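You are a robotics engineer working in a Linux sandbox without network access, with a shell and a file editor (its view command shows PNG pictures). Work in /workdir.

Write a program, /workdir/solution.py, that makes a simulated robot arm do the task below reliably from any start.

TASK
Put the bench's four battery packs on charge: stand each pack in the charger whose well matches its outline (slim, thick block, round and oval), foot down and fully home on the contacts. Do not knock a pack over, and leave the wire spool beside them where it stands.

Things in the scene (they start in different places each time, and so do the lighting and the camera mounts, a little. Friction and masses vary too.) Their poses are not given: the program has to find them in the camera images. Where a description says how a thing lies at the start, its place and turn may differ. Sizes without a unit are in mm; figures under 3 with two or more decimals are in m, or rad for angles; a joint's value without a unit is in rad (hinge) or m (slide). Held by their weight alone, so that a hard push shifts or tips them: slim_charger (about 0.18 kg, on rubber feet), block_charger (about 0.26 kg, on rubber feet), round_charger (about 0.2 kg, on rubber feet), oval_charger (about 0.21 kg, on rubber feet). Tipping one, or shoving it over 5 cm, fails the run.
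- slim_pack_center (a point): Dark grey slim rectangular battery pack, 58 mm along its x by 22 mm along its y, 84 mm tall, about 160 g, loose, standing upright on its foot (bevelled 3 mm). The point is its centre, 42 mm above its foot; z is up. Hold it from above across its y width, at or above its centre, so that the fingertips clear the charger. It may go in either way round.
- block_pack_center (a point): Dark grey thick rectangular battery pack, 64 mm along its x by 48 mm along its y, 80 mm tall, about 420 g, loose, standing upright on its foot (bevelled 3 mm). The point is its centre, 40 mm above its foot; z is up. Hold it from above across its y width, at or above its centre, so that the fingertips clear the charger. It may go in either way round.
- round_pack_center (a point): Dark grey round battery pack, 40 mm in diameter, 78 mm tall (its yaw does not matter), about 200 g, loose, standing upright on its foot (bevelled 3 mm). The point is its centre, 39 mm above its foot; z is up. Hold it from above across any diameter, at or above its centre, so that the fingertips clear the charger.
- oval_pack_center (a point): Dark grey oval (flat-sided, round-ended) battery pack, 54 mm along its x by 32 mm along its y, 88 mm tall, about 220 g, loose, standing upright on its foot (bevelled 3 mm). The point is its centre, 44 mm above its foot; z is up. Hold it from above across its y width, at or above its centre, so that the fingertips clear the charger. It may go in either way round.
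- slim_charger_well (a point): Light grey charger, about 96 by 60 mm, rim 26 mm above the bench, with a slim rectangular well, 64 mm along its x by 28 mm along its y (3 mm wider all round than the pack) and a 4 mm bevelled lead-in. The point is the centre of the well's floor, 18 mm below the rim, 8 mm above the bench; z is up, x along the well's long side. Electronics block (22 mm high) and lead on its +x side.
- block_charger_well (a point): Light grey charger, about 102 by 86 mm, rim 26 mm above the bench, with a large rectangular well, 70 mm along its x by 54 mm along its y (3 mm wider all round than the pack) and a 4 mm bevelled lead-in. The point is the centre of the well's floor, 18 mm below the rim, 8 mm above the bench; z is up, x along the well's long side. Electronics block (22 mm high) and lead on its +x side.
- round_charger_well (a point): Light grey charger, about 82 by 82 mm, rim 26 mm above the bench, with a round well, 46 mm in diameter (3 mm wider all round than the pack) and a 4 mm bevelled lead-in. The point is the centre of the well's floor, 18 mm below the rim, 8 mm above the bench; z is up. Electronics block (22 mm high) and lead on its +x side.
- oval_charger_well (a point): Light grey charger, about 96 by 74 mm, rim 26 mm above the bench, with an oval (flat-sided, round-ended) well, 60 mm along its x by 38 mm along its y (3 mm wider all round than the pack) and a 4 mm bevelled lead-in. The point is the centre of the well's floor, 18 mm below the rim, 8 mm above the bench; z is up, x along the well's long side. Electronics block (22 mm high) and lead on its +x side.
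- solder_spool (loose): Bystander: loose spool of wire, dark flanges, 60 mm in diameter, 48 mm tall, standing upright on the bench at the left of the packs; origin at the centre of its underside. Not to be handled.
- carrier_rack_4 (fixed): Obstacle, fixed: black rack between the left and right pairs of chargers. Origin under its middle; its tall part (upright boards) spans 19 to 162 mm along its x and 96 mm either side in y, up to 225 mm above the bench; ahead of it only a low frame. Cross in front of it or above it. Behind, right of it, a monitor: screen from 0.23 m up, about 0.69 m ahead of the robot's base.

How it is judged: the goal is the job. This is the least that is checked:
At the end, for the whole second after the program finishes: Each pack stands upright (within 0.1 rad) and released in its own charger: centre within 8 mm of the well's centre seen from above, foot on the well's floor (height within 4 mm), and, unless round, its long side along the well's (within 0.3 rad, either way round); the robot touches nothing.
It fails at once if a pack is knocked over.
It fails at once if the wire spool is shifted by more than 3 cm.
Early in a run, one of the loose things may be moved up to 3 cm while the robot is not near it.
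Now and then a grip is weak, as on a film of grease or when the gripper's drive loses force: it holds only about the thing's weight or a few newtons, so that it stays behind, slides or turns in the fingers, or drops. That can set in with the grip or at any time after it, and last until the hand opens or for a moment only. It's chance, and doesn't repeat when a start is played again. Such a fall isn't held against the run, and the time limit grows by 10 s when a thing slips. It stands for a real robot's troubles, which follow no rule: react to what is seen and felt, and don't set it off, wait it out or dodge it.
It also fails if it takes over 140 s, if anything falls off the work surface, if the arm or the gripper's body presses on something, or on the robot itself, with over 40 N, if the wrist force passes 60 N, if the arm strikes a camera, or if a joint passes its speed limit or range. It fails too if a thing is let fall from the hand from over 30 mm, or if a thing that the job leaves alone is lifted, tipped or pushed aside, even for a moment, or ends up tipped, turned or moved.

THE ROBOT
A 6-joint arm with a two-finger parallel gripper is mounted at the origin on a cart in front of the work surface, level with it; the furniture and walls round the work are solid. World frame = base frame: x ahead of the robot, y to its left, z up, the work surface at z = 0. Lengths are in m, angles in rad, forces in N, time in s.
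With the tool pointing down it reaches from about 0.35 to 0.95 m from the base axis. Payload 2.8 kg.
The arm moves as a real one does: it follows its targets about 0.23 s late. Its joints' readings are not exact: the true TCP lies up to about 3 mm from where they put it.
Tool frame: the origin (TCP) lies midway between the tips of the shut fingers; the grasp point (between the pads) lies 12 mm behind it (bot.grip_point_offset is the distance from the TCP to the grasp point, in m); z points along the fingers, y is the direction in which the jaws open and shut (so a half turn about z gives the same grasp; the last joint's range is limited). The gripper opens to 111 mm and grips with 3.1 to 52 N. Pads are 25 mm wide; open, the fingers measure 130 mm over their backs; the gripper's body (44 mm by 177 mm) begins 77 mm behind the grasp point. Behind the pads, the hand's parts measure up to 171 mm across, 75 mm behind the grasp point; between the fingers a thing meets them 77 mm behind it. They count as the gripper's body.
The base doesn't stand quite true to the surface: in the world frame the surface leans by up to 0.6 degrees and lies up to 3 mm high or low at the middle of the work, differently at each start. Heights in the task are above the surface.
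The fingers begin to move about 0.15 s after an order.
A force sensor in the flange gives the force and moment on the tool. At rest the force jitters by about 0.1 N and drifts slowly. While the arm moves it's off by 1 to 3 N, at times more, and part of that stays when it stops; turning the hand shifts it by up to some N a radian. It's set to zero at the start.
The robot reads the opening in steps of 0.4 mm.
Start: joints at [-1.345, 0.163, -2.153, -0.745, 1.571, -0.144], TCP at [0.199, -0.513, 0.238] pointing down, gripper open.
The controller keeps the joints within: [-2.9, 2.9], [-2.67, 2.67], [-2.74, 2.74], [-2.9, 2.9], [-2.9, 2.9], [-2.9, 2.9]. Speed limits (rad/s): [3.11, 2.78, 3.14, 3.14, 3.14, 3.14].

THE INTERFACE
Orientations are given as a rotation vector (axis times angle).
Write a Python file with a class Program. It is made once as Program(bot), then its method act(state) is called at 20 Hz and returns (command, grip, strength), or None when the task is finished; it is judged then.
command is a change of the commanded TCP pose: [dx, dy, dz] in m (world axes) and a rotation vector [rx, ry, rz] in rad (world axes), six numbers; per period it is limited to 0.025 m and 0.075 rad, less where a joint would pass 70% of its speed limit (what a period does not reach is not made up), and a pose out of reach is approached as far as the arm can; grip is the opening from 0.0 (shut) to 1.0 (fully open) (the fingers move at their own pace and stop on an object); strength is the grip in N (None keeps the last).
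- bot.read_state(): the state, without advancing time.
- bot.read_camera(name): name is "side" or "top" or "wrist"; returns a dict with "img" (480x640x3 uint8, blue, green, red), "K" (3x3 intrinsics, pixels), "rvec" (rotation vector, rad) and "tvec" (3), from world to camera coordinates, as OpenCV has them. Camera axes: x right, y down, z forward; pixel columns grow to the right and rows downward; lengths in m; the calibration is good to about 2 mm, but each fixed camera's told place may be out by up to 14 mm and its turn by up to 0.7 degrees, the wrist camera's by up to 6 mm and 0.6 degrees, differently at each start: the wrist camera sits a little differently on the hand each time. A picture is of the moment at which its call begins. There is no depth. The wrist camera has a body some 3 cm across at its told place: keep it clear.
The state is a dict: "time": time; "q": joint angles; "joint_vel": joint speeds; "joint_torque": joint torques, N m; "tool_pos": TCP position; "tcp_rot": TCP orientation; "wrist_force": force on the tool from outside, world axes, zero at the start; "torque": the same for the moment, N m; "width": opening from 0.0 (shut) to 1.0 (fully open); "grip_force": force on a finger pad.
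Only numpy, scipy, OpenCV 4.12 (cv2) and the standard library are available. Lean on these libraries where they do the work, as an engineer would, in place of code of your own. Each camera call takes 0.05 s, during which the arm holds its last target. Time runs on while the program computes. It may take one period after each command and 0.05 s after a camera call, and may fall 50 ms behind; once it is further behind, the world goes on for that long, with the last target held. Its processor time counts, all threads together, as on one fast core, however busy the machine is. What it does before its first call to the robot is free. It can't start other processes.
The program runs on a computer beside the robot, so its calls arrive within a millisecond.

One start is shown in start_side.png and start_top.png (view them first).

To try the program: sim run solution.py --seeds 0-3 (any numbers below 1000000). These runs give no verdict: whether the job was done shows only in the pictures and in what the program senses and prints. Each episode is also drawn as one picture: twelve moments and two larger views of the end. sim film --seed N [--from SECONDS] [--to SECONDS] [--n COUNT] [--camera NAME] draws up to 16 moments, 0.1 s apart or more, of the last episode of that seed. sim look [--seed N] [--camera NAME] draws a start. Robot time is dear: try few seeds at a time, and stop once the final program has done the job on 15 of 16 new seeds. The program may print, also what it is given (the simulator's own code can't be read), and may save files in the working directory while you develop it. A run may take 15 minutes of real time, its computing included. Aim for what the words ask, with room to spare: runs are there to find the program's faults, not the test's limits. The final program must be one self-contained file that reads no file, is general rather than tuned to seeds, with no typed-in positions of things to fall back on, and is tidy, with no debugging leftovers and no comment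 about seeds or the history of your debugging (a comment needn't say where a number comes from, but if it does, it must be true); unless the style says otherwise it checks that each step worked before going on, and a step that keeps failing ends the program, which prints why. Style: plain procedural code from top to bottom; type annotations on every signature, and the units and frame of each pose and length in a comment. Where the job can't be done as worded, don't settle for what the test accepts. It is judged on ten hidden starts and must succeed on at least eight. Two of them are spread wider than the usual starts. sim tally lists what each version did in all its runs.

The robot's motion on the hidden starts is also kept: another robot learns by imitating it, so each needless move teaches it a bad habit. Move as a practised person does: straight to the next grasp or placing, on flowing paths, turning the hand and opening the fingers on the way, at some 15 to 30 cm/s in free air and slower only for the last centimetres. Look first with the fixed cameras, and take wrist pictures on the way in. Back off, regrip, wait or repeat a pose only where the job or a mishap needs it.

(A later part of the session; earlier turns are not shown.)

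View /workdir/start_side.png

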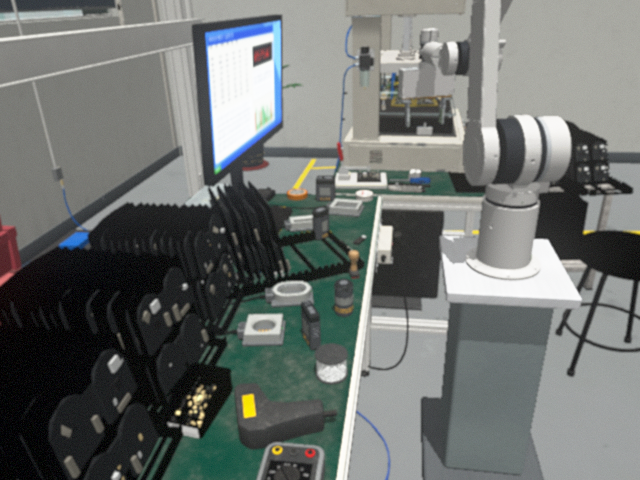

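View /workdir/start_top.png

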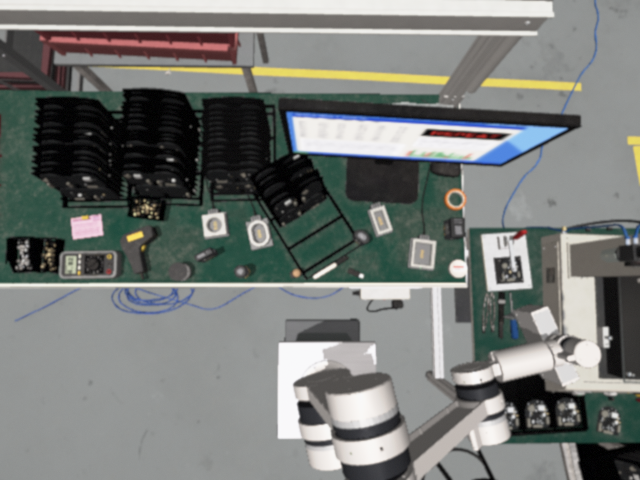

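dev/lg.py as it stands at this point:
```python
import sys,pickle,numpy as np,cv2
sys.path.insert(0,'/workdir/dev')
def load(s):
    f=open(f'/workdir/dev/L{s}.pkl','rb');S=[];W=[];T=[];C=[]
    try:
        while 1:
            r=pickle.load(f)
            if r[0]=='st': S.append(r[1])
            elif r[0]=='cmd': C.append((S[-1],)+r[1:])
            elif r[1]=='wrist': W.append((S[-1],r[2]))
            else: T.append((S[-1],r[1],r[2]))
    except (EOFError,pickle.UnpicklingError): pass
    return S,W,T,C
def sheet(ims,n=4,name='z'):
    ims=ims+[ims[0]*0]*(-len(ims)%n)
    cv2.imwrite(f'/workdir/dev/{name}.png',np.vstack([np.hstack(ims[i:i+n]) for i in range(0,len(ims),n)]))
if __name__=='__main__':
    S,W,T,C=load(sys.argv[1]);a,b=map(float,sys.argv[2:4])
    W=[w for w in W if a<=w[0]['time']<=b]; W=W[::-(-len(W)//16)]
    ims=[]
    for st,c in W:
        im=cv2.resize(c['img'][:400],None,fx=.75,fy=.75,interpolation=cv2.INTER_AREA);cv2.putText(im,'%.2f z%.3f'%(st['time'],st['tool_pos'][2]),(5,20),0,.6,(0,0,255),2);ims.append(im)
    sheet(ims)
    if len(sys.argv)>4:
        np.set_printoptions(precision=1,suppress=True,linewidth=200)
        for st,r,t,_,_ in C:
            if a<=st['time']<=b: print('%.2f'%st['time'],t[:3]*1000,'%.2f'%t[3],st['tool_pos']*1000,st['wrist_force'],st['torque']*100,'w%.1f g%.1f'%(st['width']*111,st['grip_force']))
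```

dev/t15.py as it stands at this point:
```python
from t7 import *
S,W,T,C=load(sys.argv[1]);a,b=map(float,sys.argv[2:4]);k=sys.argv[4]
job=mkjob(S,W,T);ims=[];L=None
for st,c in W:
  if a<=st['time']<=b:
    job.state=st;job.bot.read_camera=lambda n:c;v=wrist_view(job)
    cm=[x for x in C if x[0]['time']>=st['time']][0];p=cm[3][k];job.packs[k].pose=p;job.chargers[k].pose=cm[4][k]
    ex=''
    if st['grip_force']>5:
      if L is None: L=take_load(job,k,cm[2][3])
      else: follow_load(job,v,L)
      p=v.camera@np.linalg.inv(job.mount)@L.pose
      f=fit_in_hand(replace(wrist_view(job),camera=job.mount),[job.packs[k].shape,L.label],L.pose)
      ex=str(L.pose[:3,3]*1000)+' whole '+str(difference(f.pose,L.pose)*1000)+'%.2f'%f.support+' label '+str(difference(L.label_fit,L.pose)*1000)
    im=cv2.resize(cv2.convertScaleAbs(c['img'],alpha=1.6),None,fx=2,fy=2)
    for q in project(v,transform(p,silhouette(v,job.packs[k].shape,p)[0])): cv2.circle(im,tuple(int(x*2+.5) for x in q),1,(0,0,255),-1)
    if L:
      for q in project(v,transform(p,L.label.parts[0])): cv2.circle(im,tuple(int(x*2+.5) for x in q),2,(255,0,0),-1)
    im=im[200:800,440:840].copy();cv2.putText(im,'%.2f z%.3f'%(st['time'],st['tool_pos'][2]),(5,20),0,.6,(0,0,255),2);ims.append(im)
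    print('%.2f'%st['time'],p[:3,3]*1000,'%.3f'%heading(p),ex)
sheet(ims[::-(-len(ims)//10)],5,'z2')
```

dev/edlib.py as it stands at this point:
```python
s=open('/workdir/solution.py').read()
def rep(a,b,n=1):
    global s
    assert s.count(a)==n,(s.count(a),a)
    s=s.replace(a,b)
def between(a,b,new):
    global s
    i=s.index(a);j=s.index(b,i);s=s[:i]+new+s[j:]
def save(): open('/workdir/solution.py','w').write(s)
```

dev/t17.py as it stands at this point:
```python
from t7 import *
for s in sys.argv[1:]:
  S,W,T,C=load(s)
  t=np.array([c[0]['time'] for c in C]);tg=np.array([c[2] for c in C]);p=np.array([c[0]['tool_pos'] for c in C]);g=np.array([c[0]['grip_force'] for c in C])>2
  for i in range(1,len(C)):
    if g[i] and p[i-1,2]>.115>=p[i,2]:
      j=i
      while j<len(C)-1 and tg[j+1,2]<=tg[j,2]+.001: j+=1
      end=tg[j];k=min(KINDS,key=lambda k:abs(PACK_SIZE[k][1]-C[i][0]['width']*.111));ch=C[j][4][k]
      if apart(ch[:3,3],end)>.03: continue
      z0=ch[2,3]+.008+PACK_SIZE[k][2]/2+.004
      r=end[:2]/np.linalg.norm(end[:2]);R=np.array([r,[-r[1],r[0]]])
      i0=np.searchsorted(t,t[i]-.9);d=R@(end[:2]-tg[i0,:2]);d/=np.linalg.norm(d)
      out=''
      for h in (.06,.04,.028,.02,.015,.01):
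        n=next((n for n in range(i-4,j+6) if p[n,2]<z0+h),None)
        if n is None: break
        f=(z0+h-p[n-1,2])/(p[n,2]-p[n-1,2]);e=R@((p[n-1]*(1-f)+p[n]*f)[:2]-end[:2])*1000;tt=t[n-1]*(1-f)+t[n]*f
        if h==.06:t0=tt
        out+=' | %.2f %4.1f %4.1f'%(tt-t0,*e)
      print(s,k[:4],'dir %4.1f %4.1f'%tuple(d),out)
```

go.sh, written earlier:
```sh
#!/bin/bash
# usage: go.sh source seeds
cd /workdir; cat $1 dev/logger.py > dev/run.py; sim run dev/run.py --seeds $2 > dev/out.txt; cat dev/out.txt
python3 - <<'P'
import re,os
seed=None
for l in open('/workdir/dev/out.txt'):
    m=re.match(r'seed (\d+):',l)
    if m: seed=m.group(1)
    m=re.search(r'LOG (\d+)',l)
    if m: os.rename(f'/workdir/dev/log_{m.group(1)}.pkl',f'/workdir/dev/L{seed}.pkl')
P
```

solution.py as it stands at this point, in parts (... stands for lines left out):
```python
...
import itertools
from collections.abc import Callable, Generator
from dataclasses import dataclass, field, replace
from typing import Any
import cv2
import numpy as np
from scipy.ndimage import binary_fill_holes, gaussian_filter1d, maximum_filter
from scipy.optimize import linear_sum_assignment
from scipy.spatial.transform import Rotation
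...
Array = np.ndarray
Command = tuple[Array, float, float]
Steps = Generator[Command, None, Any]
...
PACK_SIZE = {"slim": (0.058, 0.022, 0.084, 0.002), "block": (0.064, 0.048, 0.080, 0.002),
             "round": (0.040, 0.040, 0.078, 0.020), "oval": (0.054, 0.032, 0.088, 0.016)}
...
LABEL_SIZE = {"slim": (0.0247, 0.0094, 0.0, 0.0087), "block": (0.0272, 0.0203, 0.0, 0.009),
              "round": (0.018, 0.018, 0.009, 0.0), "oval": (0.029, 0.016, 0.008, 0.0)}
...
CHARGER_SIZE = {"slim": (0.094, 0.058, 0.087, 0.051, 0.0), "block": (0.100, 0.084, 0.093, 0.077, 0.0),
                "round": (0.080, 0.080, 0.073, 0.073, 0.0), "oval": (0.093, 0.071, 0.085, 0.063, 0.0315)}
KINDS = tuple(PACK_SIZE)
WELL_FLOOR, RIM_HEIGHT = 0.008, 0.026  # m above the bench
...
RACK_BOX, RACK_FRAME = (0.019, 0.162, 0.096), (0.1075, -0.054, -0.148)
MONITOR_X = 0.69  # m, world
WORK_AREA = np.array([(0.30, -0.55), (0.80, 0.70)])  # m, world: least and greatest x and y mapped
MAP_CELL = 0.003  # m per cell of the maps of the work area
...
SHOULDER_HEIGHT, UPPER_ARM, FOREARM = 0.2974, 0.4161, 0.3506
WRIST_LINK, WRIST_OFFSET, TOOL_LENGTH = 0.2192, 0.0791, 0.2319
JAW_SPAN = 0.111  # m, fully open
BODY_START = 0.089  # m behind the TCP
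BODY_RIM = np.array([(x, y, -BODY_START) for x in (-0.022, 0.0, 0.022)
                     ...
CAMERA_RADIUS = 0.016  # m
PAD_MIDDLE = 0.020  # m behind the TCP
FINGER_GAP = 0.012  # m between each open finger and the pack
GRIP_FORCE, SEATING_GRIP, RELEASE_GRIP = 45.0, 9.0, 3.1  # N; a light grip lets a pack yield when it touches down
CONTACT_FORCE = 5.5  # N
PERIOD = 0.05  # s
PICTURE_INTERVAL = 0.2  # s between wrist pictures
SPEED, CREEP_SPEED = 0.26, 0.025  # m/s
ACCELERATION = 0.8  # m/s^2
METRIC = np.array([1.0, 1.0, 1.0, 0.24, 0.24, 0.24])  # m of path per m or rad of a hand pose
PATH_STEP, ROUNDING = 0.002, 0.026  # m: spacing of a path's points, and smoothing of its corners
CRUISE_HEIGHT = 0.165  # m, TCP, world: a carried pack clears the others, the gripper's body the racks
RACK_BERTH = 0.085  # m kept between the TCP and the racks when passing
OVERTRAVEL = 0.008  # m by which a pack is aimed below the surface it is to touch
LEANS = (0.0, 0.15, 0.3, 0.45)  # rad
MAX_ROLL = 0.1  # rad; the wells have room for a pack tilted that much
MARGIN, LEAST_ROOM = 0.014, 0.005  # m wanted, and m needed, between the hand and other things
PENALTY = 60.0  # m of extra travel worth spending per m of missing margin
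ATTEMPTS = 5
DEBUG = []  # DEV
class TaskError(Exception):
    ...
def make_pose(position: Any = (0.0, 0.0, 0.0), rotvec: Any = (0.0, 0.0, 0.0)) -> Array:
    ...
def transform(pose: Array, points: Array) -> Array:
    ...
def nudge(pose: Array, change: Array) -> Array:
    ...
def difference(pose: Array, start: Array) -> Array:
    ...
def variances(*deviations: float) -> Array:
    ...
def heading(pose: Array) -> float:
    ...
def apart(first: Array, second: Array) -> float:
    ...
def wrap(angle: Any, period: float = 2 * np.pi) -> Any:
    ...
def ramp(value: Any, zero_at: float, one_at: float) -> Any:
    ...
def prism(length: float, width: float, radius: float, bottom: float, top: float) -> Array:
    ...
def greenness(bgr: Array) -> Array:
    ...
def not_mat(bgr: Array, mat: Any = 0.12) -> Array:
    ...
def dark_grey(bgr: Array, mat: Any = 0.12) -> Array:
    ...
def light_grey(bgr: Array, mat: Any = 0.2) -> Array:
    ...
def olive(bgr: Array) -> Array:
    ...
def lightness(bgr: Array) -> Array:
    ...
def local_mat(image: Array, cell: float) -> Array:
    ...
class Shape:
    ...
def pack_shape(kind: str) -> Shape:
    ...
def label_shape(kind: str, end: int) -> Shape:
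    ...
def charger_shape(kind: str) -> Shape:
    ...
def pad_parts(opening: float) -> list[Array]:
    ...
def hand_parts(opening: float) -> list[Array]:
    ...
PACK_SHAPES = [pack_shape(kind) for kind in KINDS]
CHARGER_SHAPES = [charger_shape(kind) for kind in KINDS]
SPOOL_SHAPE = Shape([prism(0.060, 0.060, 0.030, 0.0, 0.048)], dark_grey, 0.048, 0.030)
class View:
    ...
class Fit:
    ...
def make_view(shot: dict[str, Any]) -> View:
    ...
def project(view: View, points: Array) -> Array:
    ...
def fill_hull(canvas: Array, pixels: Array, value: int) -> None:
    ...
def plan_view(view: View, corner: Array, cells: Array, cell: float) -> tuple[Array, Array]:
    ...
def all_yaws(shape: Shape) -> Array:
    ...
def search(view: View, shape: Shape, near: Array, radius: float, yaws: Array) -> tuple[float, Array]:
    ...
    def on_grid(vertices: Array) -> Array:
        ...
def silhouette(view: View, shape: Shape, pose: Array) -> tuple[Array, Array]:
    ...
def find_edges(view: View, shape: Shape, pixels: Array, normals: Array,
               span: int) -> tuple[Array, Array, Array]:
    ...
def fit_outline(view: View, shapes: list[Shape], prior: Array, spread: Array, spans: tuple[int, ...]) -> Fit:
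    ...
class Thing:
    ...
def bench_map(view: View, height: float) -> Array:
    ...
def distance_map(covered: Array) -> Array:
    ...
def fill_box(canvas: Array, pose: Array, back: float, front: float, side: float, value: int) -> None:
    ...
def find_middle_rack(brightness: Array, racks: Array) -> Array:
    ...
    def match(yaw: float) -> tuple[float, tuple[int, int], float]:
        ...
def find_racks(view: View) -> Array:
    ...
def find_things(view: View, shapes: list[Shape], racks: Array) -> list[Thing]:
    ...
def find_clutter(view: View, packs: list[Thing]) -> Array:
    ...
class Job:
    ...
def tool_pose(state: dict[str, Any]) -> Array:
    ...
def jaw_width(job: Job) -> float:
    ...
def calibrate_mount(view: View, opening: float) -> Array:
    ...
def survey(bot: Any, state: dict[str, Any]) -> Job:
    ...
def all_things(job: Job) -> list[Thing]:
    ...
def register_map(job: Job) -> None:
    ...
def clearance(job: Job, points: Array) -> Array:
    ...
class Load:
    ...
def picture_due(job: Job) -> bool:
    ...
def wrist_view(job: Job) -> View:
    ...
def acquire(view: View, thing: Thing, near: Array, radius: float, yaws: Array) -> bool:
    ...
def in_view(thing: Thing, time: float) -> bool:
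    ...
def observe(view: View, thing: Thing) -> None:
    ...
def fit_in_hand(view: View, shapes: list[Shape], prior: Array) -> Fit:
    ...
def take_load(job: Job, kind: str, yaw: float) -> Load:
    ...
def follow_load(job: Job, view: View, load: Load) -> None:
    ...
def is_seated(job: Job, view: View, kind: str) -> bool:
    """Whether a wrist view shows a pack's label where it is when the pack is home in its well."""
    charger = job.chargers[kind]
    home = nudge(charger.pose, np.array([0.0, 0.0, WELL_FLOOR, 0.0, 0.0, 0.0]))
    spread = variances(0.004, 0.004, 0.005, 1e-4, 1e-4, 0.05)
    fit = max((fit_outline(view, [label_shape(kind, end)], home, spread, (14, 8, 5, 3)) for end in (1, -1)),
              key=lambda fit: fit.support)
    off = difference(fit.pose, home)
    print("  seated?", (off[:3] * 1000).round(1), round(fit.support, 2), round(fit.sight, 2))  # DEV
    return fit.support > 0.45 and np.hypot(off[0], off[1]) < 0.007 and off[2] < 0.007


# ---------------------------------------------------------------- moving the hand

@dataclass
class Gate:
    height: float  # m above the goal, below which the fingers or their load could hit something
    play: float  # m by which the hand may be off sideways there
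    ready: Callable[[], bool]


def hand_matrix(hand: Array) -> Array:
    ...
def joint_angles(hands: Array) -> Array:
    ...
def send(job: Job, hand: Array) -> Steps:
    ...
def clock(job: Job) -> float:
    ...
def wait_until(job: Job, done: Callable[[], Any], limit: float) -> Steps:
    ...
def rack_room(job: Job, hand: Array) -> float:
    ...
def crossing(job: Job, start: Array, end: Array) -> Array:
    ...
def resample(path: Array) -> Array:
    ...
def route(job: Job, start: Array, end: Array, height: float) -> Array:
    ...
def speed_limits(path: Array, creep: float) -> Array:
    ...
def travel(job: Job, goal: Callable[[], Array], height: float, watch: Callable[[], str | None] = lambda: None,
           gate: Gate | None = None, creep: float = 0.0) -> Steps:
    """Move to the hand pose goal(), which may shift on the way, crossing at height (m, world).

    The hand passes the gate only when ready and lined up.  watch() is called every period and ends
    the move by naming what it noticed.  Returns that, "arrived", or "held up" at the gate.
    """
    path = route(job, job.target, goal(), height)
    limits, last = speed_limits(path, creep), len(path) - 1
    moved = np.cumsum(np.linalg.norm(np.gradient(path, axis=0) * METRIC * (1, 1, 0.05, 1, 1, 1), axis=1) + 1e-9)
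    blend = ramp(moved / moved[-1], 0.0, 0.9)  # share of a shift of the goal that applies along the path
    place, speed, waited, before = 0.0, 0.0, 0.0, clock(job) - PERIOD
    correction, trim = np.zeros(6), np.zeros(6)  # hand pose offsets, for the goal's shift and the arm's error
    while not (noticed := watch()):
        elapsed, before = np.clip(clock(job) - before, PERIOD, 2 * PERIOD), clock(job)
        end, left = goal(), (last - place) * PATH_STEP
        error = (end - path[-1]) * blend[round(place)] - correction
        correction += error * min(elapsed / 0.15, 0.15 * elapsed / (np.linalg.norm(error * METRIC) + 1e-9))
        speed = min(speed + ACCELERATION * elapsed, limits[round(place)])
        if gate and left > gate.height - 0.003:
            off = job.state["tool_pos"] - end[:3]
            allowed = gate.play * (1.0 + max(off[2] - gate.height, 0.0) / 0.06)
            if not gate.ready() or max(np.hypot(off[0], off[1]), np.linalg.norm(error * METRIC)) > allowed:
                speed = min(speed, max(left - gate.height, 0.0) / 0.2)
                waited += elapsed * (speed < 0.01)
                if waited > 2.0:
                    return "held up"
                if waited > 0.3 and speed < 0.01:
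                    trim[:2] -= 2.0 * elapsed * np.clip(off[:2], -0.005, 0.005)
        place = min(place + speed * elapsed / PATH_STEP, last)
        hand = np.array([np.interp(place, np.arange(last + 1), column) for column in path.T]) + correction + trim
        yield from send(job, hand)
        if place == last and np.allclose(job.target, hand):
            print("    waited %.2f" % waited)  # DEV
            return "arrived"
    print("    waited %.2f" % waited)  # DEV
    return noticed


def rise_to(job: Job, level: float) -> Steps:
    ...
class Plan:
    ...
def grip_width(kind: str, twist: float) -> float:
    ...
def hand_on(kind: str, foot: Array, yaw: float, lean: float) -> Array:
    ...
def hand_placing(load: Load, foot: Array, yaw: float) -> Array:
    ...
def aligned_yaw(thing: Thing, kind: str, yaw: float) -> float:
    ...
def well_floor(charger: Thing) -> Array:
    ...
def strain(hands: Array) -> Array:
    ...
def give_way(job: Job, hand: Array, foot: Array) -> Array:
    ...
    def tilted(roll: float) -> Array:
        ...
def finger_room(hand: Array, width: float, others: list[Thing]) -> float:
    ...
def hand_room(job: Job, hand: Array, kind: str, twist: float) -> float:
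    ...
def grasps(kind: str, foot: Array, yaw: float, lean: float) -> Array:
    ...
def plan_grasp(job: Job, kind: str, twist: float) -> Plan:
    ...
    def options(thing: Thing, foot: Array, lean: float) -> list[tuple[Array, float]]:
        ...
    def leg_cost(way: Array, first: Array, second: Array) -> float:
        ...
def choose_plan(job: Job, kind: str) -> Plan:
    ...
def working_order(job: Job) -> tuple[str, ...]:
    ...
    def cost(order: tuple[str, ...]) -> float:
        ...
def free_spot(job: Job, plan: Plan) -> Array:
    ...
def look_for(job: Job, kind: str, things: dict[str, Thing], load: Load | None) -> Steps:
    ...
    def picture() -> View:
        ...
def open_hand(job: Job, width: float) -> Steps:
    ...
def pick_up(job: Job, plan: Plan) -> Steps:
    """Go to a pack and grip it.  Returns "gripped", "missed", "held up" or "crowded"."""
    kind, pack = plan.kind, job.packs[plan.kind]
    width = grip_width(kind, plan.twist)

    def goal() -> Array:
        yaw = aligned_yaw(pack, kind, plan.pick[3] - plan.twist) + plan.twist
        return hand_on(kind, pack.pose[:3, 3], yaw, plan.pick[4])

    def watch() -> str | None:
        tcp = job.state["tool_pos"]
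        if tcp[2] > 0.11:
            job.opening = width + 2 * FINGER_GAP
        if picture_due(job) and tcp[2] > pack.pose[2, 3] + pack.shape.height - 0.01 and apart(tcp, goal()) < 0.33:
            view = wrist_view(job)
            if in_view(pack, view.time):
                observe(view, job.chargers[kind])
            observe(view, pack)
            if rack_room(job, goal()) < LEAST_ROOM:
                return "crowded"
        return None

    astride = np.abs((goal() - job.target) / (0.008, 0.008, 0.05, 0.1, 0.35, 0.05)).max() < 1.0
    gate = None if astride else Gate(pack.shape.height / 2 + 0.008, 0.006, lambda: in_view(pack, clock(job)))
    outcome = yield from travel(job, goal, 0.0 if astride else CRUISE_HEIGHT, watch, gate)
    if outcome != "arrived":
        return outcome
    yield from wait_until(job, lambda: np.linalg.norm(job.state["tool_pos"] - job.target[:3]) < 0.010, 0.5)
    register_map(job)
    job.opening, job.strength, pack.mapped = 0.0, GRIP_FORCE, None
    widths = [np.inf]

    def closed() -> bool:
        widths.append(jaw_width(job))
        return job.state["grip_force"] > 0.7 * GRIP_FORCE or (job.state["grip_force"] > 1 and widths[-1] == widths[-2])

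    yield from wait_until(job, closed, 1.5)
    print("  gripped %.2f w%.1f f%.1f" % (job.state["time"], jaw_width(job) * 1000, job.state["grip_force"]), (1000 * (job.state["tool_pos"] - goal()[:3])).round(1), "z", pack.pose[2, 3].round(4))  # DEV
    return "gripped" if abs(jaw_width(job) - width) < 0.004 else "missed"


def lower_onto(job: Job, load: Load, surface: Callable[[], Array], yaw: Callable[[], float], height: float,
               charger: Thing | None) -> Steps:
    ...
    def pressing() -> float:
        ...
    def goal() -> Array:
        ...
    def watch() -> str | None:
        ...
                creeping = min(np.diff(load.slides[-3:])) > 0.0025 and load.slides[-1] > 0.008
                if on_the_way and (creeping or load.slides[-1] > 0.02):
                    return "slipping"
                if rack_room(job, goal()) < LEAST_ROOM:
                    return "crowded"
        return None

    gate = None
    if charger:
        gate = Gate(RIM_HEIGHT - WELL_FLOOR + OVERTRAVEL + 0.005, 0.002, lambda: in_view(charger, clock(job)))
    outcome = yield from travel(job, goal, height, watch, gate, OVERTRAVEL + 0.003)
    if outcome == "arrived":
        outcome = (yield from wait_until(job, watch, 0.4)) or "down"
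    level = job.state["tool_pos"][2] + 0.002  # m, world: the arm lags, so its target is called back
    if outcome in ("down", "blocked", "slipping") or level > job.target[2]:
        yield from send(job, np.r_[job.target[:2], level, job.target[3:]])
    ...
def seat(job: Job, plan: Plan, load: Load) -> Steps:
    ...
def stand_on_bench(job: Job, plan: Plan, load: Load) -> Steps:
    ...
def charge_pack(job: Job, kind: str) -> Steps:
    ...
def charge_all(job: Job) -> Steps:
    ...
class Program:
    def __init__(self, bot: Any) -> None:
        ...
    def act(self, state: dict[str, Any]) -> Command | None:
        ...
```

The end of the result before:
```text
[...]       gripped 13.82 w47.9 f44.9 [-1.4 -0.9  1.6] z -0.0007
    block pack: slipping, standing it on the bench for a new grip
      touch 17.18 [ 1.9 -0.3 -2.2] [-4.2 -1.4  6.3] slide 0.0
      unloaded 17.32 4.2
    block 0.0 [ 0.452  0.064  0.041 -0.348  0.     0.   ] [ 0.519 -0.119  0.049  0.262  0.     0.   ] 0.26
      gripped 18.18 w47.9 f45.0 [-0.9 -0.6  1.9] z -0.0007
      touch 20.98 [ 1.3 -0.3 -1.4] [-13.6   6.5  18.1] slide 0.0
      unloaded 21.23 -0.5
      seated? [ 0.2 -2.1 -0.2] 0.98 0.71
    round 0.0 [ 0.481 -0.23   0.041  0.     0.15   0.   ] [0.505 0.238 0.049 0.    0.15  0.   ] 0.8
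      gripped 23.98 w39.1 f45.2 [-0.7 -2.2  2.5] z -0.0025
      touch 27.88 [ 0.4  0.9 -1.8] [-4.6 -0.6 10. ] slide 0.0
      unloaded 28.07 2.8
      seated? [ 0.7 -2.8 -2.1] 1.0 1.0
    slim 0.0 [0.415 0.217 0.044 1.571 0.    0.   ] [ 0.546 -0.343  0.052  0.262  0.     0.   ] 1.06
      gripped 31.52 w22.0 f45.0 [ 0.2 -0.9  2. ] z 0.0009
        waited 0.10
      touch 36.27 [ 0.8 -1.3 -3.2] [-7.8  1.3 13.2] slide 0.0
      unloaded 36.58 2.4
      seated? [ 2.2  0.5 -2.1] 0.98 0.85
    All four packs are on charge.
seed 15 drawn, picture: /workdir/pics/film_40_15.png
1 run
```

```bash
cd /workdir && export OMP_NUM_THREADS=1; python3 dev/lg.py 15 9.3 11.2 p; python3 dev/t15.py 15 5.3 10.2 oval | cut -c1-150 | sed -n '1,4p;18,30p'; python3 - <<'E'
import sys;sys.path.insert(0,'dev')
from lg import *
S,W,T,C=load(15);ims=[]
for t in (3.7,4.0,5.4,9.5,9.9,10.9,11.1,20.7,21.5,27.6,28.4,36.0,36.9,37.2,38.9):
    st,c=min(W,key=lambda w:abs(w[0]['time']-t));im=c['img'][40:420,160:480].copy();cm=[x for x in C if x[0]['time']>=st['time']][0]
    cv2.putText(im,'%.2f z%.3f r%.2f'%(st['time'],st['tool_pos'][2],cm[2][5]),(5,20),0,.6,(0,0,255),2);ims.append(im)
sheet(ims,5)
E
```

View /workdir/dev/z.png

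```text
9.32 [514.3 455.7 105.3] -0.21 [508.3 434.9 152.1] [-1.8 -0.2 -1.1] [  8.8 -11.4   1.2] w31.9 g45.0
9.38 [513.8 453.2  94.6] -0.20 [508.6 439.1 144.9] [-4.6  1.  -1.3] [ 2.6 -9.2  3.5] w31.9 g45.0
9.47 [513.8 452.8  91.7] -0.20 [510.7 445.7 128.6] [-2.4  0.3 -2. ] [  7.8 -12.    1.3] w31.9 g45.0
9.53 [513.7 452.5  89.4] -0.20 [510.9 447.2 119.7] [-3.4  1.5 -1. ] [  3.8 -11.5   4. ] w31.9 g45.0
9.57 [513.6 451.2  86.5] -0.19 [511.  447.9 111.5] [-4.5 -1.2 -2.5] [ 3.8 -9.2  1.8] w31.9 g45.0
9.68 [513.5 451.   82.7] -0.19 [512.3 449.  100. ] [-4.   0.2 -2.6] [  1.9 -13.5   3.5] w31.9 g45.0
9.72 [513.5 450.9  76.9] -0.19 [512.8 449.5  96.2] [-4.  -0.3 -0.8] [  2.9 -15.6   4.5] w31.9 g45.0
9.78 [513.5 450.5  68.2] -0.19 [513.4 450.   93.7] [-3.4 -1.2 -1.6] [  2.5 -11.3   2.2] w31.9 g45.0
9.88 [513.5 450.5  65.8] -0.19 [514.9 451.1  89.7] [-2.9 -0.1 -1.1] [  2.6 -10.4   3.5] w31.9 g45.0
9.93 [513.5 450.4  63.8] -0.19 [515.4 451.5  86.9] [-3.2  0.9  0. ] [  0.9 -10.5   4.2] w31.9 g9.0
9.97 [513.5 450.3  61. ] -0.19 [515.8 451.8  83.5] [-2.6  0.8 -0. ] [  3.5 -11.3   2.7] w31.9 g9.0
10.07 [513.5 450.3  59.8] -0.19 [515.7 451.7  75. ] [-1.6  0.6 -0.4] [  2.  -12.5   6.1] w31.9 g9.0
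10.12 [513.5 450.3  58.5] -0.19 [515.1 451.3  70.8] [-4.3 -0.4 -1.1] [  1.1 -11.4   4.9] w31.9 g9.0
10.18 [513.5 450.3  57.3] -0.19 [514.9 451.3  68.2] [-11.4  -2.6  17.4] [-58.6 140.4   4.6] w31.9 g9.0
10.22 [513.5 450.3  56.1] -0.19 [515.4 451.3  66.8] [-11.4  -4.9  18.2] [-114.9  145.1    1.8] w31.9 g9.0
10.28 [513.5 450.3  67.5] -0.19 [515.5 451.3  65.5] [-11.5  -5.8  17.6] [-126.1  144.4    1.2] w31.9 g9.0
10.32 [513.5 450.3  67.5] -0.19 [515.6 451.3  64.3] [-11.8  -6.3  17.2] [-135.3  147.1    0.7] w31.9 g9.0
10.38 [513.5 450.3  67.5] -0.19 [515.1 451.   62.5] [-6.7 -0.9  5.1] [-20.5  54.6   4.5] w31.9 g3.1
10.43 [513.5 450.3  67.5] -0.19 [514.8 450.8  62.1] [-6.  -0.4  4.6] [-11.9  48.7   6.5] w31.9 g3.1
10.47 [513.5 450.3  67.5] -0.19 [514.7 450.8  62. ] [-5.8  0.1  4.5] [-1.6 37.9  6.5] w31.9 g3.1
10.53 [513.5 450.3  67.5] -0.19 [514.5 450.6  62.1] [-3.6  0.6 -0.2] [10.5 -5.7  5.7] w31.9 g3.1
10.57 [513.5 450.3  67.5] -0.19 [513.9 450.1  62.3] [-3.2  0.1 -1.1] [-0.3 -8.7  3.1] w31.9 g3.1
10.62 [513.5 450.3  67.5] -0.19 [513.5 449.9  63.1] [-3.4 -0.3 -2.1] [ 1.1 -7.3  2.9] w31.9 g3.1
10.68 [513.5 450.3  67.5] -0.19 [513.6 449.9  64.6] [-3.1 -0.5 -1.9] [ 3.4 -8.8  3.2] w31.9 g3.1
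10.72 [513.5 450.3  67.5] -0.19 [513.9 450.1  66.1] [-2.8  0.   0.4] [ 0.8 -8.   3.7] w34.7 g0.0
10.78 [513.5 450.3  67.5] -0.19 [514.  450.2  67.2] [-3.5  0.2  0.3] [-0.4 -9.4  5.6] w39.5 g0.0
10.82 [513.5 450.3  69.5] -0.19 [514.1 450.3  67.9] [-3.7  0.3  0.2] [ -0.4 -10.2   5.6] w45.5 g0.0
10.93 [513.5 450.3  73.5] -0.19 [514.  450.2  68.3] [-3.5  0.   0.4] [  0.3 -10.2   6. ] w54.3 g0.0
10.97 [513.5 450.3  79.5] -0.19 [513.9 450.1  68.2] [-4.3  0.2  0.2] [  0.9 -12.4   5. ] w55.5 g0.0
11.03 [513.5 450.3  87.5] -0.19 [513.7 450.   68.3] [-4.1  0.4 -0.1] [  1.6 -11.9   3.1] w55.9 g0.0
11.07 [513.5 450.3  97.5] -0.19 [513.4 449.8  69. ] [-3.8  0.5 -0.1] [  0.8 -10.1   4.4] w55.9 g0.0
11.12 [513.5 450.3 109.5] -0.19 [513.1 449.6  70.9] [-3.9 -0.1 -0.4] [  1.7 -10.3   1.7] w55.9 g0.0
11.18 [513.5 450.2 134. ] -0.20 [512.8 449.4  74.4] [-3.6  0.1  0.4] [ 2.2 -9.9  3.7] w55.9 g0.0
rack 0.39455825090408325 [0.6 0.1] 0.5520000000000014
5.38 [ 375.7 -285.4   -2. ] -1.364 [-2.4  0.  47.7] whole [ -0.3  -0.    1.    0.4 -22.8  -0. ]0.97 label [ -1.4   0.    0.7   0.2 -37.5   0. ]
5.58 [ 376.  -285.6   -2. ] -1.364 [-2.4  0.  47.7] whole [ -0.4  -0.    0.9   0.4 -24.5   0. ]0.96 label [ -1.4   0.    0.7   0.2 -37.5   0. ]
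5.78 [ 372.6 -282.     3.9] -1.365 [-2.4  0.  47.7] whole [ -0.2  -0.    0.9   0.4 -22.9  -0. ]0.96 label [ -1.4   0.    0.7   0.2 -37.5   0. ]
8.57 [464.5 269.4 118.4] -0.549 [-2.4  0.  47.7] whole [ -0.    0.    0.9   0.4 -21.   -0. ]0.99 label [ -1.4   0.    0.7   0.2 -37.5   0. ]
8.78 [476.2 317.  118.4] -0.481 [-2.4  0.  47.7] whole [ -0.    0.    0.8   0.3 -22.    0. ]0.96 label [ -1.4   0.    0.7   0.2 -37.5   0. ]
8.97 [487.9 364.8 118.4] -0.414 [-2.4  0.  47.7] whole [  0.1   0.    0.8   0.3 -20.7   0. ]1.00 label [ -1.4   0.    0.7   0.2 -37.5   0. ]
9.18 [500.  411.5 116.6] -0.344 [-2.4  0.  47.7] whole [ -0.2   0.    0.9   0.3 -23.6   0. ]0.95 label [ -1.4   0.    0.7   0.2 -37.5   0. ]
9.38 [506.2 439.6  97.2] -0.280 [-2.4  0.  47.7] whole [ -0.4  -0.    1.    0.5 -24.4  -0. ]0.86 label [ -1.4   0.    0.7   0.2 -37.5   0. ]
9.57 [508.3 448.2  63.9] -0.229 [-2.4  0.  47.7] whole [ 1.5  0.   0.9  0.3 -4.8 -0. ]0.68 label [ -1.4   0.    0.7   0.2 -37.5   0. ]
9.78 [510.9 450.4  46.1] -0.206 [-2.4  0.  47.7] whole [ -0.4   0.    1.1   0.3 -24.   -0. ]0.86 label [ -1.4   0.    0.7   0.2 -37.5   0. ]
9.97 [513.7 452.4  35.8] -0.197 [-2.4  0.  47.7] whole [ -0.3   0.    1.    0.3 -24.    0. ]0.88 label [ -1.4   0.    0.7   0.2 -37.5   0. ]
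```

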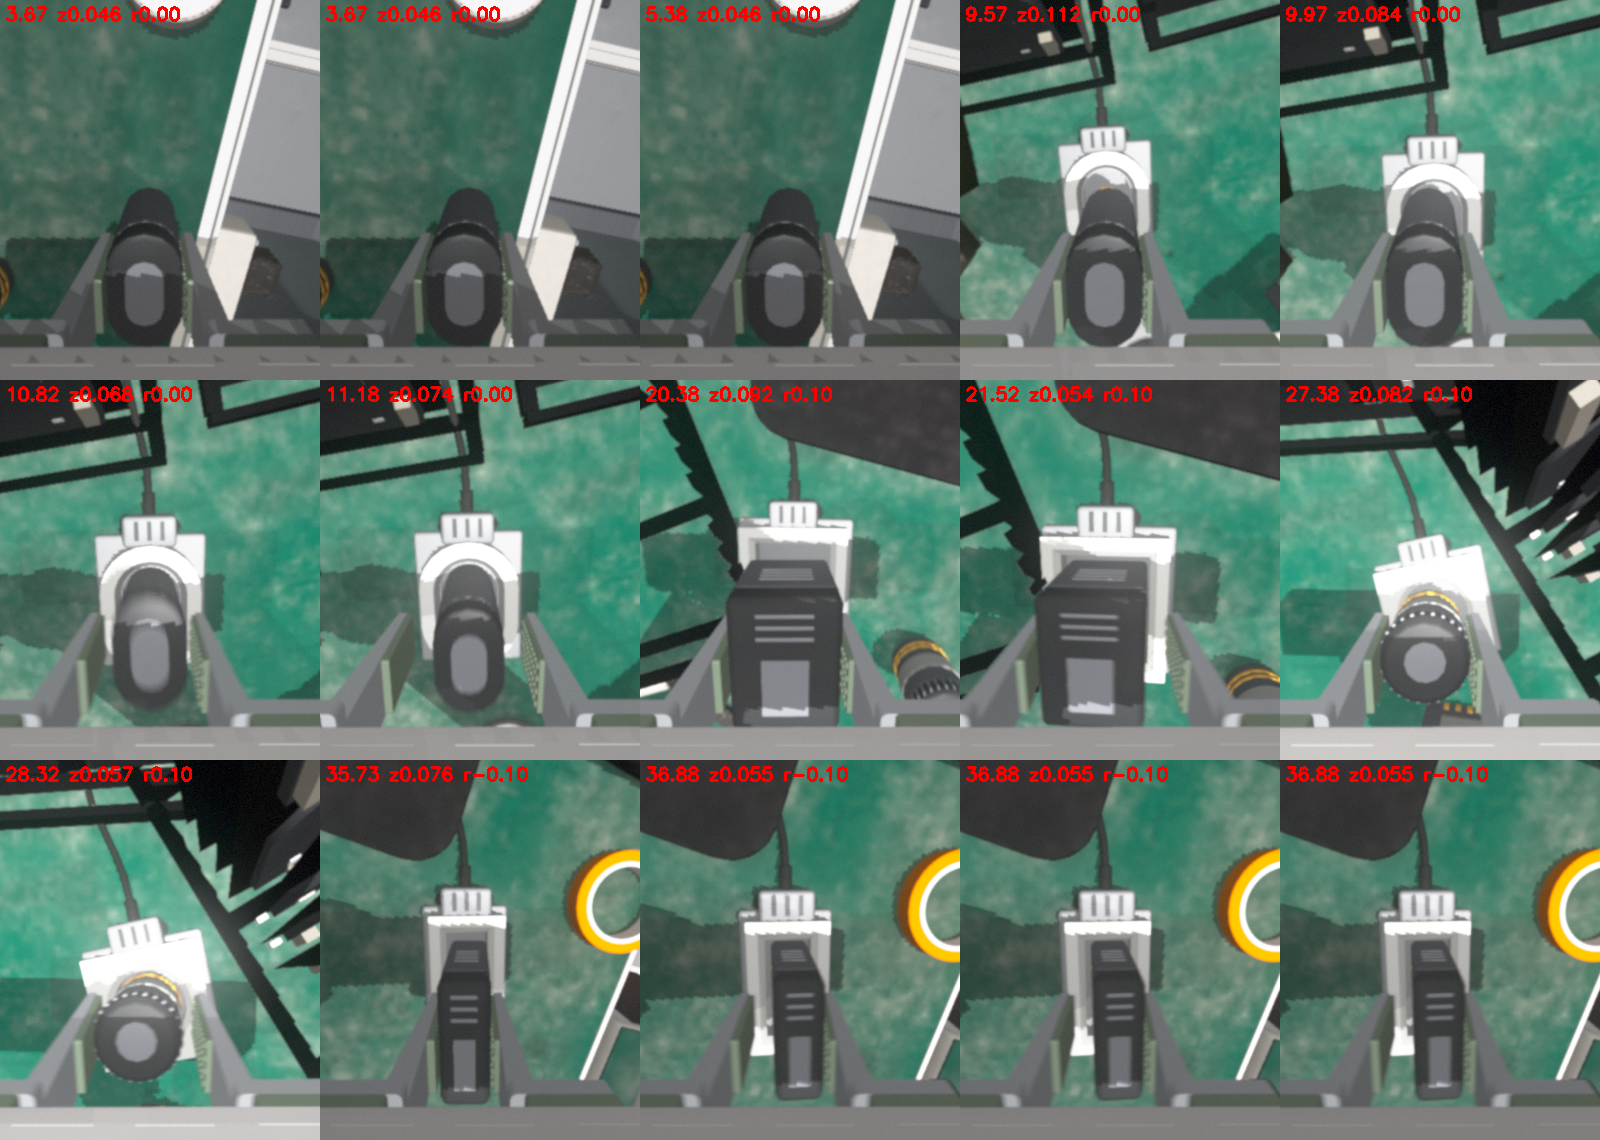

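```bash
cd /workdir && cat > dev/sp.py <<'E'
from lg import *
ims=[]
for s in sys.argv[1:]:
  S,W,T,C=load(s);t=np.array([x['time'] for x in S[1:]]);p=np.array([x['tool_pos'] for x in S[1:]]);w=np.array([x['width'] for x in S[1:]])
  v=np.linalg.norm(np.gradient(p,t,axis=0),axis=1);im=np.full((330,1900,3),255,np.uint8)
  for k in range(0,40): cv2.line(im,(k*50,0),(k*50,330),(230,230,230))
  for k in (.1,.2,.3): cv2.line(im,(0,int(320-k*1000)),(1900,int(320-k*1000)),(200,200,200))
  for y,c in((v,(0,0,255)),(p[:,2],(255,0,0)),(w*.111,(0,150,0))): cv2.polylines(im,[np.c_[t*50,320-y*1000].astype(np.int32)],False,c,1,cv2.LINE_AA)
  ims.append(im)
cv2.imwrite('/workdir/dev/z.png',np.vstack(ims))
E
python3 dev/sp.py 12 14 15
```

View /workdir/dev/z.png

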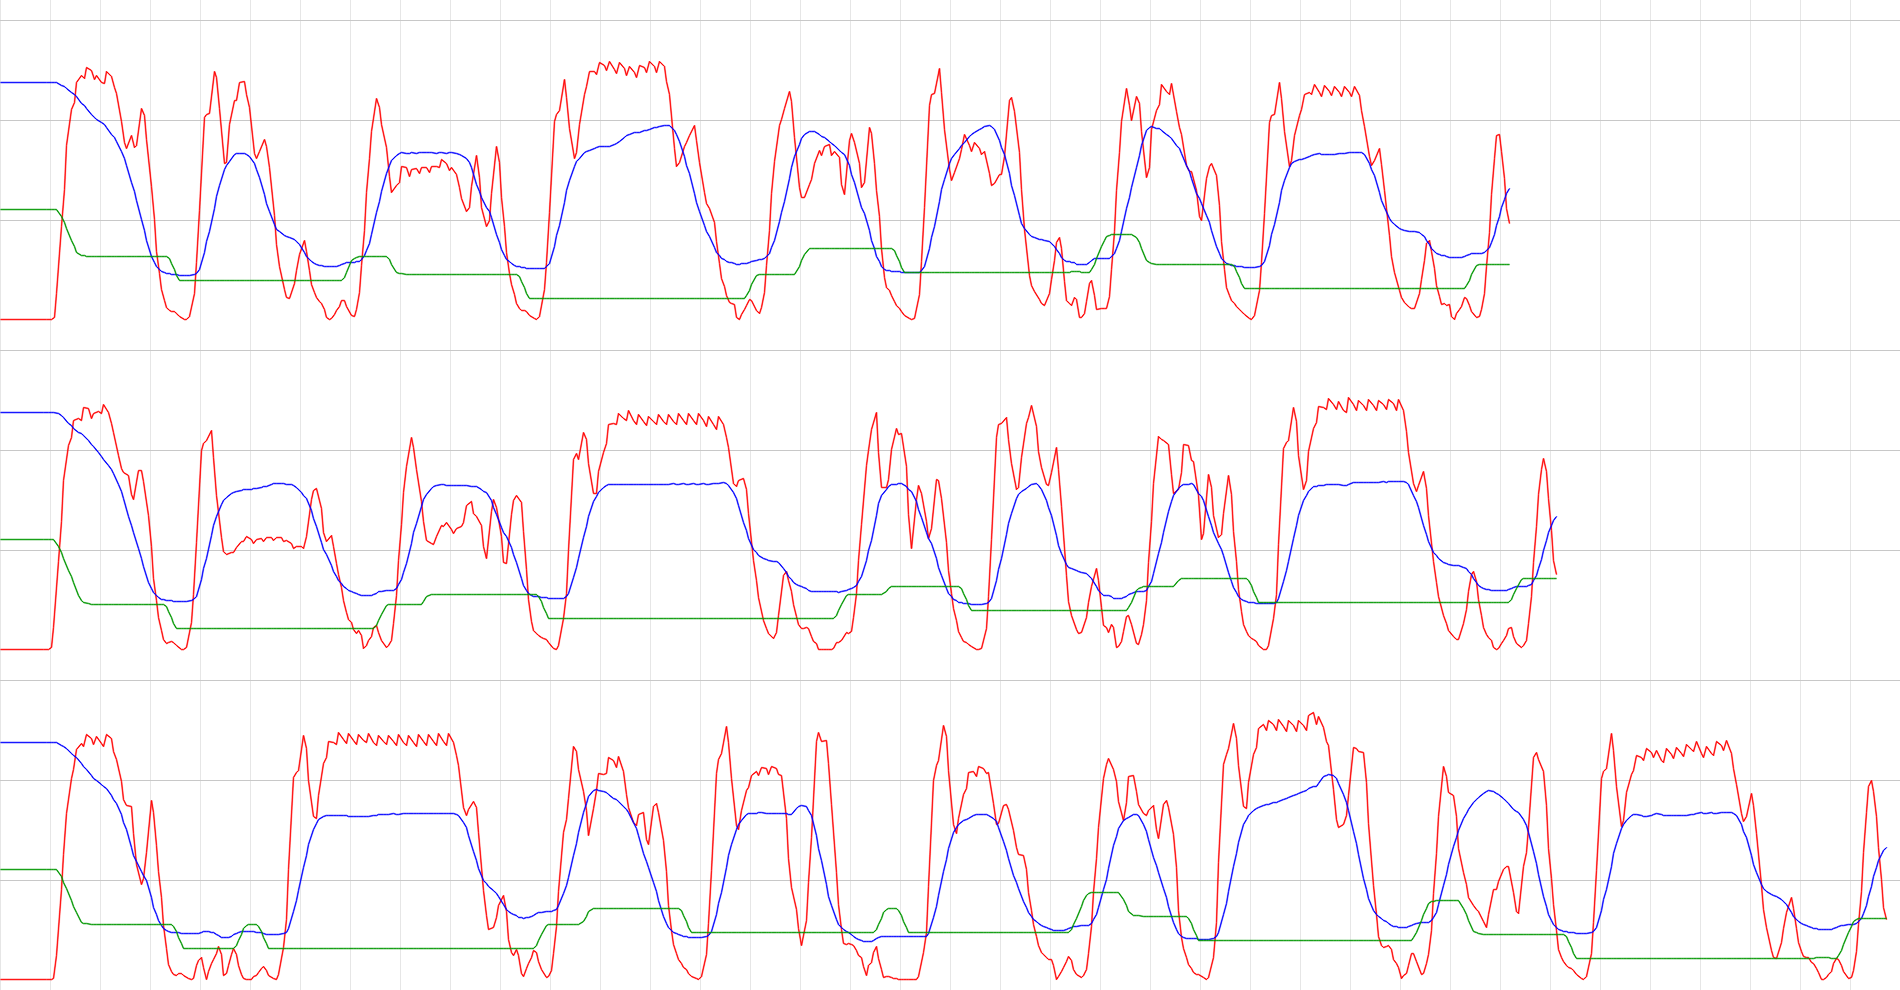

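```bash
cd /workdir && cat > dev/ed6.py <<'E'
from edlib import *
rep('''    play: float  # m by which the hand may be off sideways there
''','''    play: float  # m by which the hand may be off sideways there
    speed: float  # m/s at most from there on
    ease: float  # s, time constant of the slowing before it
''')
between('''        if gate and left > gate.height - 0.003:''','''        place = min(''','''        if gate:
            off, to_gate = job.state["tool_pos"] - end[:3], left - gate.height
            allowed = gate.play * (1.0 + max(off[2] - gate.height, 0.0) / 0.06)
            lined_up = max(np.hypot(off[0], off[1]), np.linalg.norm(error * METRIC)) < allowed
            passing = to_gate < -0.003 or (lined_up and gate.ready())
            speed = min(speed, gate.speed * passing + max(to_gate, 0.0) / gate.ease)
            if not passing and speed < 0.01:
                waited += elapsed
                if waited > 2.0:
                    return "held up"
                if waited > 0.3:
                    trim[:2] -= 2.0 * elapsed * np.clip(off[:2], -0.005, 0.005)
''')
rep('''    gate = None if astride else Gate(pack.shape.height / 2 + 0.008, 0.006, lambda: in_view(pack, clock(job)))
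    outcome = yield from travel(job, goal, 0.0 if astride else CRUISE_HEIGHT, watch, gate)
''','''    gate = Gate(pack.shape.height / 2 + 0.008, 0.007, SPEED, 0.1, lambda: in_view(pack, clock(job)))
    outcome = yield from (travel(job, goal, 0.0) if astride else travel(job, goal, CRUISE_HEIGHT, watch, gate))
''')
rep('''    gate = None
    if charger:
        gate = Gate(RIM_HEIGHT - WELL_FLOOR + OVERTRAVEL + 0.005, 0.002, lambda: in_view(charger, clock(job)))
''','''    over_rim = RIM_HEIGHT - WELL_FLOOR + OVERTRAVEL + 0.005  # m above the goal
    gate = Gate(over_rim, 0.002, 0.04, 0.2, lambda: in_view(charger, clock(job))) if charger else None
''')
save()
E
cd dev; python3 ed6.py; cd ..; dev/go.sh solution.py 16-17 | grep -v "waited 0.00\|LOG";python3 dev/t17.py 16 17; python3 dev/sp.py 16 17; awk 'length>112{print FILENAME":"NR": "length}' solution.py
```

View /workdir/dev/z.png

```text
seed 16: ran (34.28 s, 0.93 s of it while the program computed)
  peaks (forces smoothed over 0.04 s; joint_speed as a share of its limit): {'wrist_N': 18.61, 'joint_speed': 0.36}
  printed:
    rack 0.4570748209953308 [0.549 0.056] 0.5640000000000014
    slim 0.0 [ 0.488 -0.108  0.044 -0.785  0.15   0.   ] [ 0.543  0.283  0.052 -0.262  0.15   0.   ] 1.12
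      gripped 4.48 w22.0 f45.0 [ 0.5 -0.2  2.1] z 0.0038
    slim pack: slipping, standing it on the bench for a new grip
      touch 5.33 [-1.3 -0.1 -0.5] [-1.5  0.6 18.1] slide 7.5
      unloaded 5.48 5.4
    slim 0.0 [ 0.495 -0.096  0.048 -0.82   0.15   0.   ] [ 0.552  0.295  0.056 -0.262  0.15   0.   ] 0.59
      gripped 6.48 w22.0 f45.0 [ 0.3 -0.4  0.8] z 0.0038
        waited 0.25
      touch 10.98 [-0.2 -0.6 -2. ] [-3.6 -0.3 14.9] slide 0.0
      unloaded 11.13 5.2
      seated? [-1.6 -0.1 -1.1] 1.0 1.0
    round 0.0 [0.438 0.338 0.045 0.    0.    0.   ] [0.513 0.449 0.053 0.    0.    0.   ] 0.26
      gripped 13.93 w39.1 f45.3 [0.4 0.1 2.1] z 0.0034
      touch 16.63 [ 0.2 -0.2  1.3] [ 1.9 -1.2 14.3] slide 0.0
      unloaded 16.93 6.8
      seated? [-1.4 -0.5  0.7] 1.0 1.0
    oval 0.0 [ 0.466  0.229  0.05  -1.047  0.15   0.   ] [ 0.54  -0.209  0.058  0.262  0.15   0.   ] 1.04
      gripped 20.38 w31.9 f45.0 [0.4 0.  1.9] z 0.0056
      touch 24.98 [-0.2 -2.1 -0.5] [-0.3  7.3 14.5] slide 5.2
        waited 0.20
      unloaded 25.23 3.2
      seated? [-1.  -0.6 -1. ] 1.0 1.0
    block 0.0 [ 0.422 -0.259  0.046  1.047  0.     0.   ] [ 0.503 -0.41   0.054  0.     0.     0.   ] 0.55
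      gripped 28.23 w47.9 f45.0 [ 0.8 -0.7  2. ] z 0.0063
      touch 31.58 [ 0.5 -1.3  1.6] [-3.  12.9 16.9] slide 0.0
        waited 0.15
      unloaded 31.88 1.5
      seated? [-0.6  0.   0.5] 1.0 1.0
    All four packs are on charge.
seed 17: ran (40.38 s, 0.72 s of it while the program computed)
  peaks (forces smoothed over 0.04 s; joint_speed as a share of its limit): {'wrist_N': 18.21, 'joint_speed': 0.4}
  printed:
    rack 0.37533682584762573 [0.546 0.077] 0.5520000000000014
    slim 0.0 [ 0.399 -0.31   0.044 -1.309  0.     0.   ] [0.505 0.485 0.052 0.    0.    0.   ] 1.21
      gripped 3.42 w22.0 f45.0 [ 0.7 -1.1  2.3] z 0.0007
      touch 8.88 [ 0.9 -0.   2.8] [-8.2 -5.2 18.2] slide 0.0
      unloaded 9.03 4.8
      seated? [-1.4 -1.6  1.4] 1.0 1.0
    oval 1.5707963267948966 [0.455 0.125 0.049 0.262 0.15  0.   ] [0.455 0.125 0.049 0.262 0.15  0.   ] 0.53
      gripped 12.88 w53.5 f45.2 [-0.1  0.   2.1] z 0.0051
    oval pack: in a tight spot, standing it on the bench for a new grip
      touch 14.68 [-1.1 -1.7  0.3] [-5.4 -3.9 14.2] slide 0.0
      unloaded 14.82 5.4
    oval 0.0 [ 0.418  0.136  0.051 -1.397  0.     0.   ] [ 0.52  -0.157  0.059 -0.262  0.     0.   ] 0.8
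      gripped 18.18 w31.9 f45.0 [1.  0.2 2.5] z 0.0055
        waited 0.05
      touch 22.18 [ 0.4 -0.7 -3. ] [-8.9  1.  17.6] slide 0.0
      unloaded 22.43 4.8
      seated? [-1.  -0.5 -2.3] 1.0 0.84
    block 0.0 [ 0.482 -0.246  0.047 -0.262  0.     0.   ] [0.494 0.344 0.055 0.262 0.    0.   ] 0.72
      gripped 24.98 w47.9 f45.0 [ 0.8 -1.4  2.5] z 0.0025
      touch 29.77 [ 1.  -0.1  1.3] [-9.4 -9.2 17.3] slide 0.0
        waited 0.20
      unloaded 30.02 2.2
      seated? [-1.1 -1.2  0.3] 1.0 0.63
    round 0.0 [0.477 0.224 0.046 0.    0.    0.   ] [ 0.543 -0.346  0.054  0.     0.     0.   ] 0.71
      gripped 32.83 w39.1 f45.2 [ 0.7 -0.   2.3] z 0.0042
      touch 37.73 [ 0.3 -0.6 -0.3] [-5.2  3.8 13.3] slide 0.0
        waited 0.10
      unloaded 38.02 2.9
      seated? [-1.   0.2 -0.2] 1.0 1.0
    All four packs are on charge.
seed 16 drawn, picture: /workdir/pics/film_42_16.png
seed 17 drawn, picture: /workdir/pics/film_42_17.png
2 run
16 slim dir  1.0 -0.1  | 0.00 -1.0 -5.3 | 0.14 -0.4 -5.1 | 0.39  0.5 -3.2 | 0.79  0.2 -0.5 | 0.90 -0.5 -0.4 | 1.01 -1.1 -0.3
16 roun dir  1.0  0.3  | 0.00 -0.8 -1.1 | 0.12 -1.3 -0.9 | 0.26 -0.4 -0.8 | 0.41  0.1 -0.5 | 0.52  0.1 -0.4 | 0.63  0.1 -0.3
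16 oval dir  0.6 -0.8  | 0.00 -6.5  2.0 | 0.12 -6.5  0.3 | 0.40 -1.4 -0.3 | 0.79  0.3 -0.4 | 0.99  0.6 -1.5 | 1.12  0.2 -1.9
16 bloc dir  0.9 -0.4  | 0.00 -6.3  0.6 | 0.15 -4.4 -0.1 | 0.43 -0.6 -0.6 | 0.73  0.7 -0.7 | 0.85  0.6 -0.7 | 0.97  0.8 -0.8
17 slim dir  0.9  0.3  | 0.00 -0.6 -0.1 | 0.14 -0.6 -0.1 | 0.29 -0.0 -0.2 | 0.43  0.2 -0.4 | 0.54  0.2 -0.4 | 0.66  0.1 -0.4
17 oval dir  0.6 -0.8  | 0.00 -6.6  2.9 | 0.16 -4.2  0.7 | 0.43 -1.0 -0.3 | 0.63 -0.5 -0.4 | 0.74 -0.4 -0.4 | 0.85 -0.4 -0.4
17 bloc dir  0.8  0.6  | 0.00 -7.7 -5.6 | 0.13 -6.6 -4.7 | 0.37 -2.3 -2.1 | 0.80  0.2 -0.4 | 0.92  0.0 -0.5 | 1.04  0.1 -0.5
17 roun dir  0.7 -0.8  | 0.00 -6.1  1.4 | 0.14 -4.8  0.1 | 0.44 -0.4 -0.3 | 0.70  0.4 -0.4 | 0.81  0.3 -0.4 | 0.92  0.2 -0.4
solution.py:59: 113
solution.py:687: 114
solution.py:858: 113
solution.py:925: 114
solution.py:1050: 113
solution.py:1076: 114
solution.py:1097: 119
solution.py:1100: 203
solution.py:1130: 175
```

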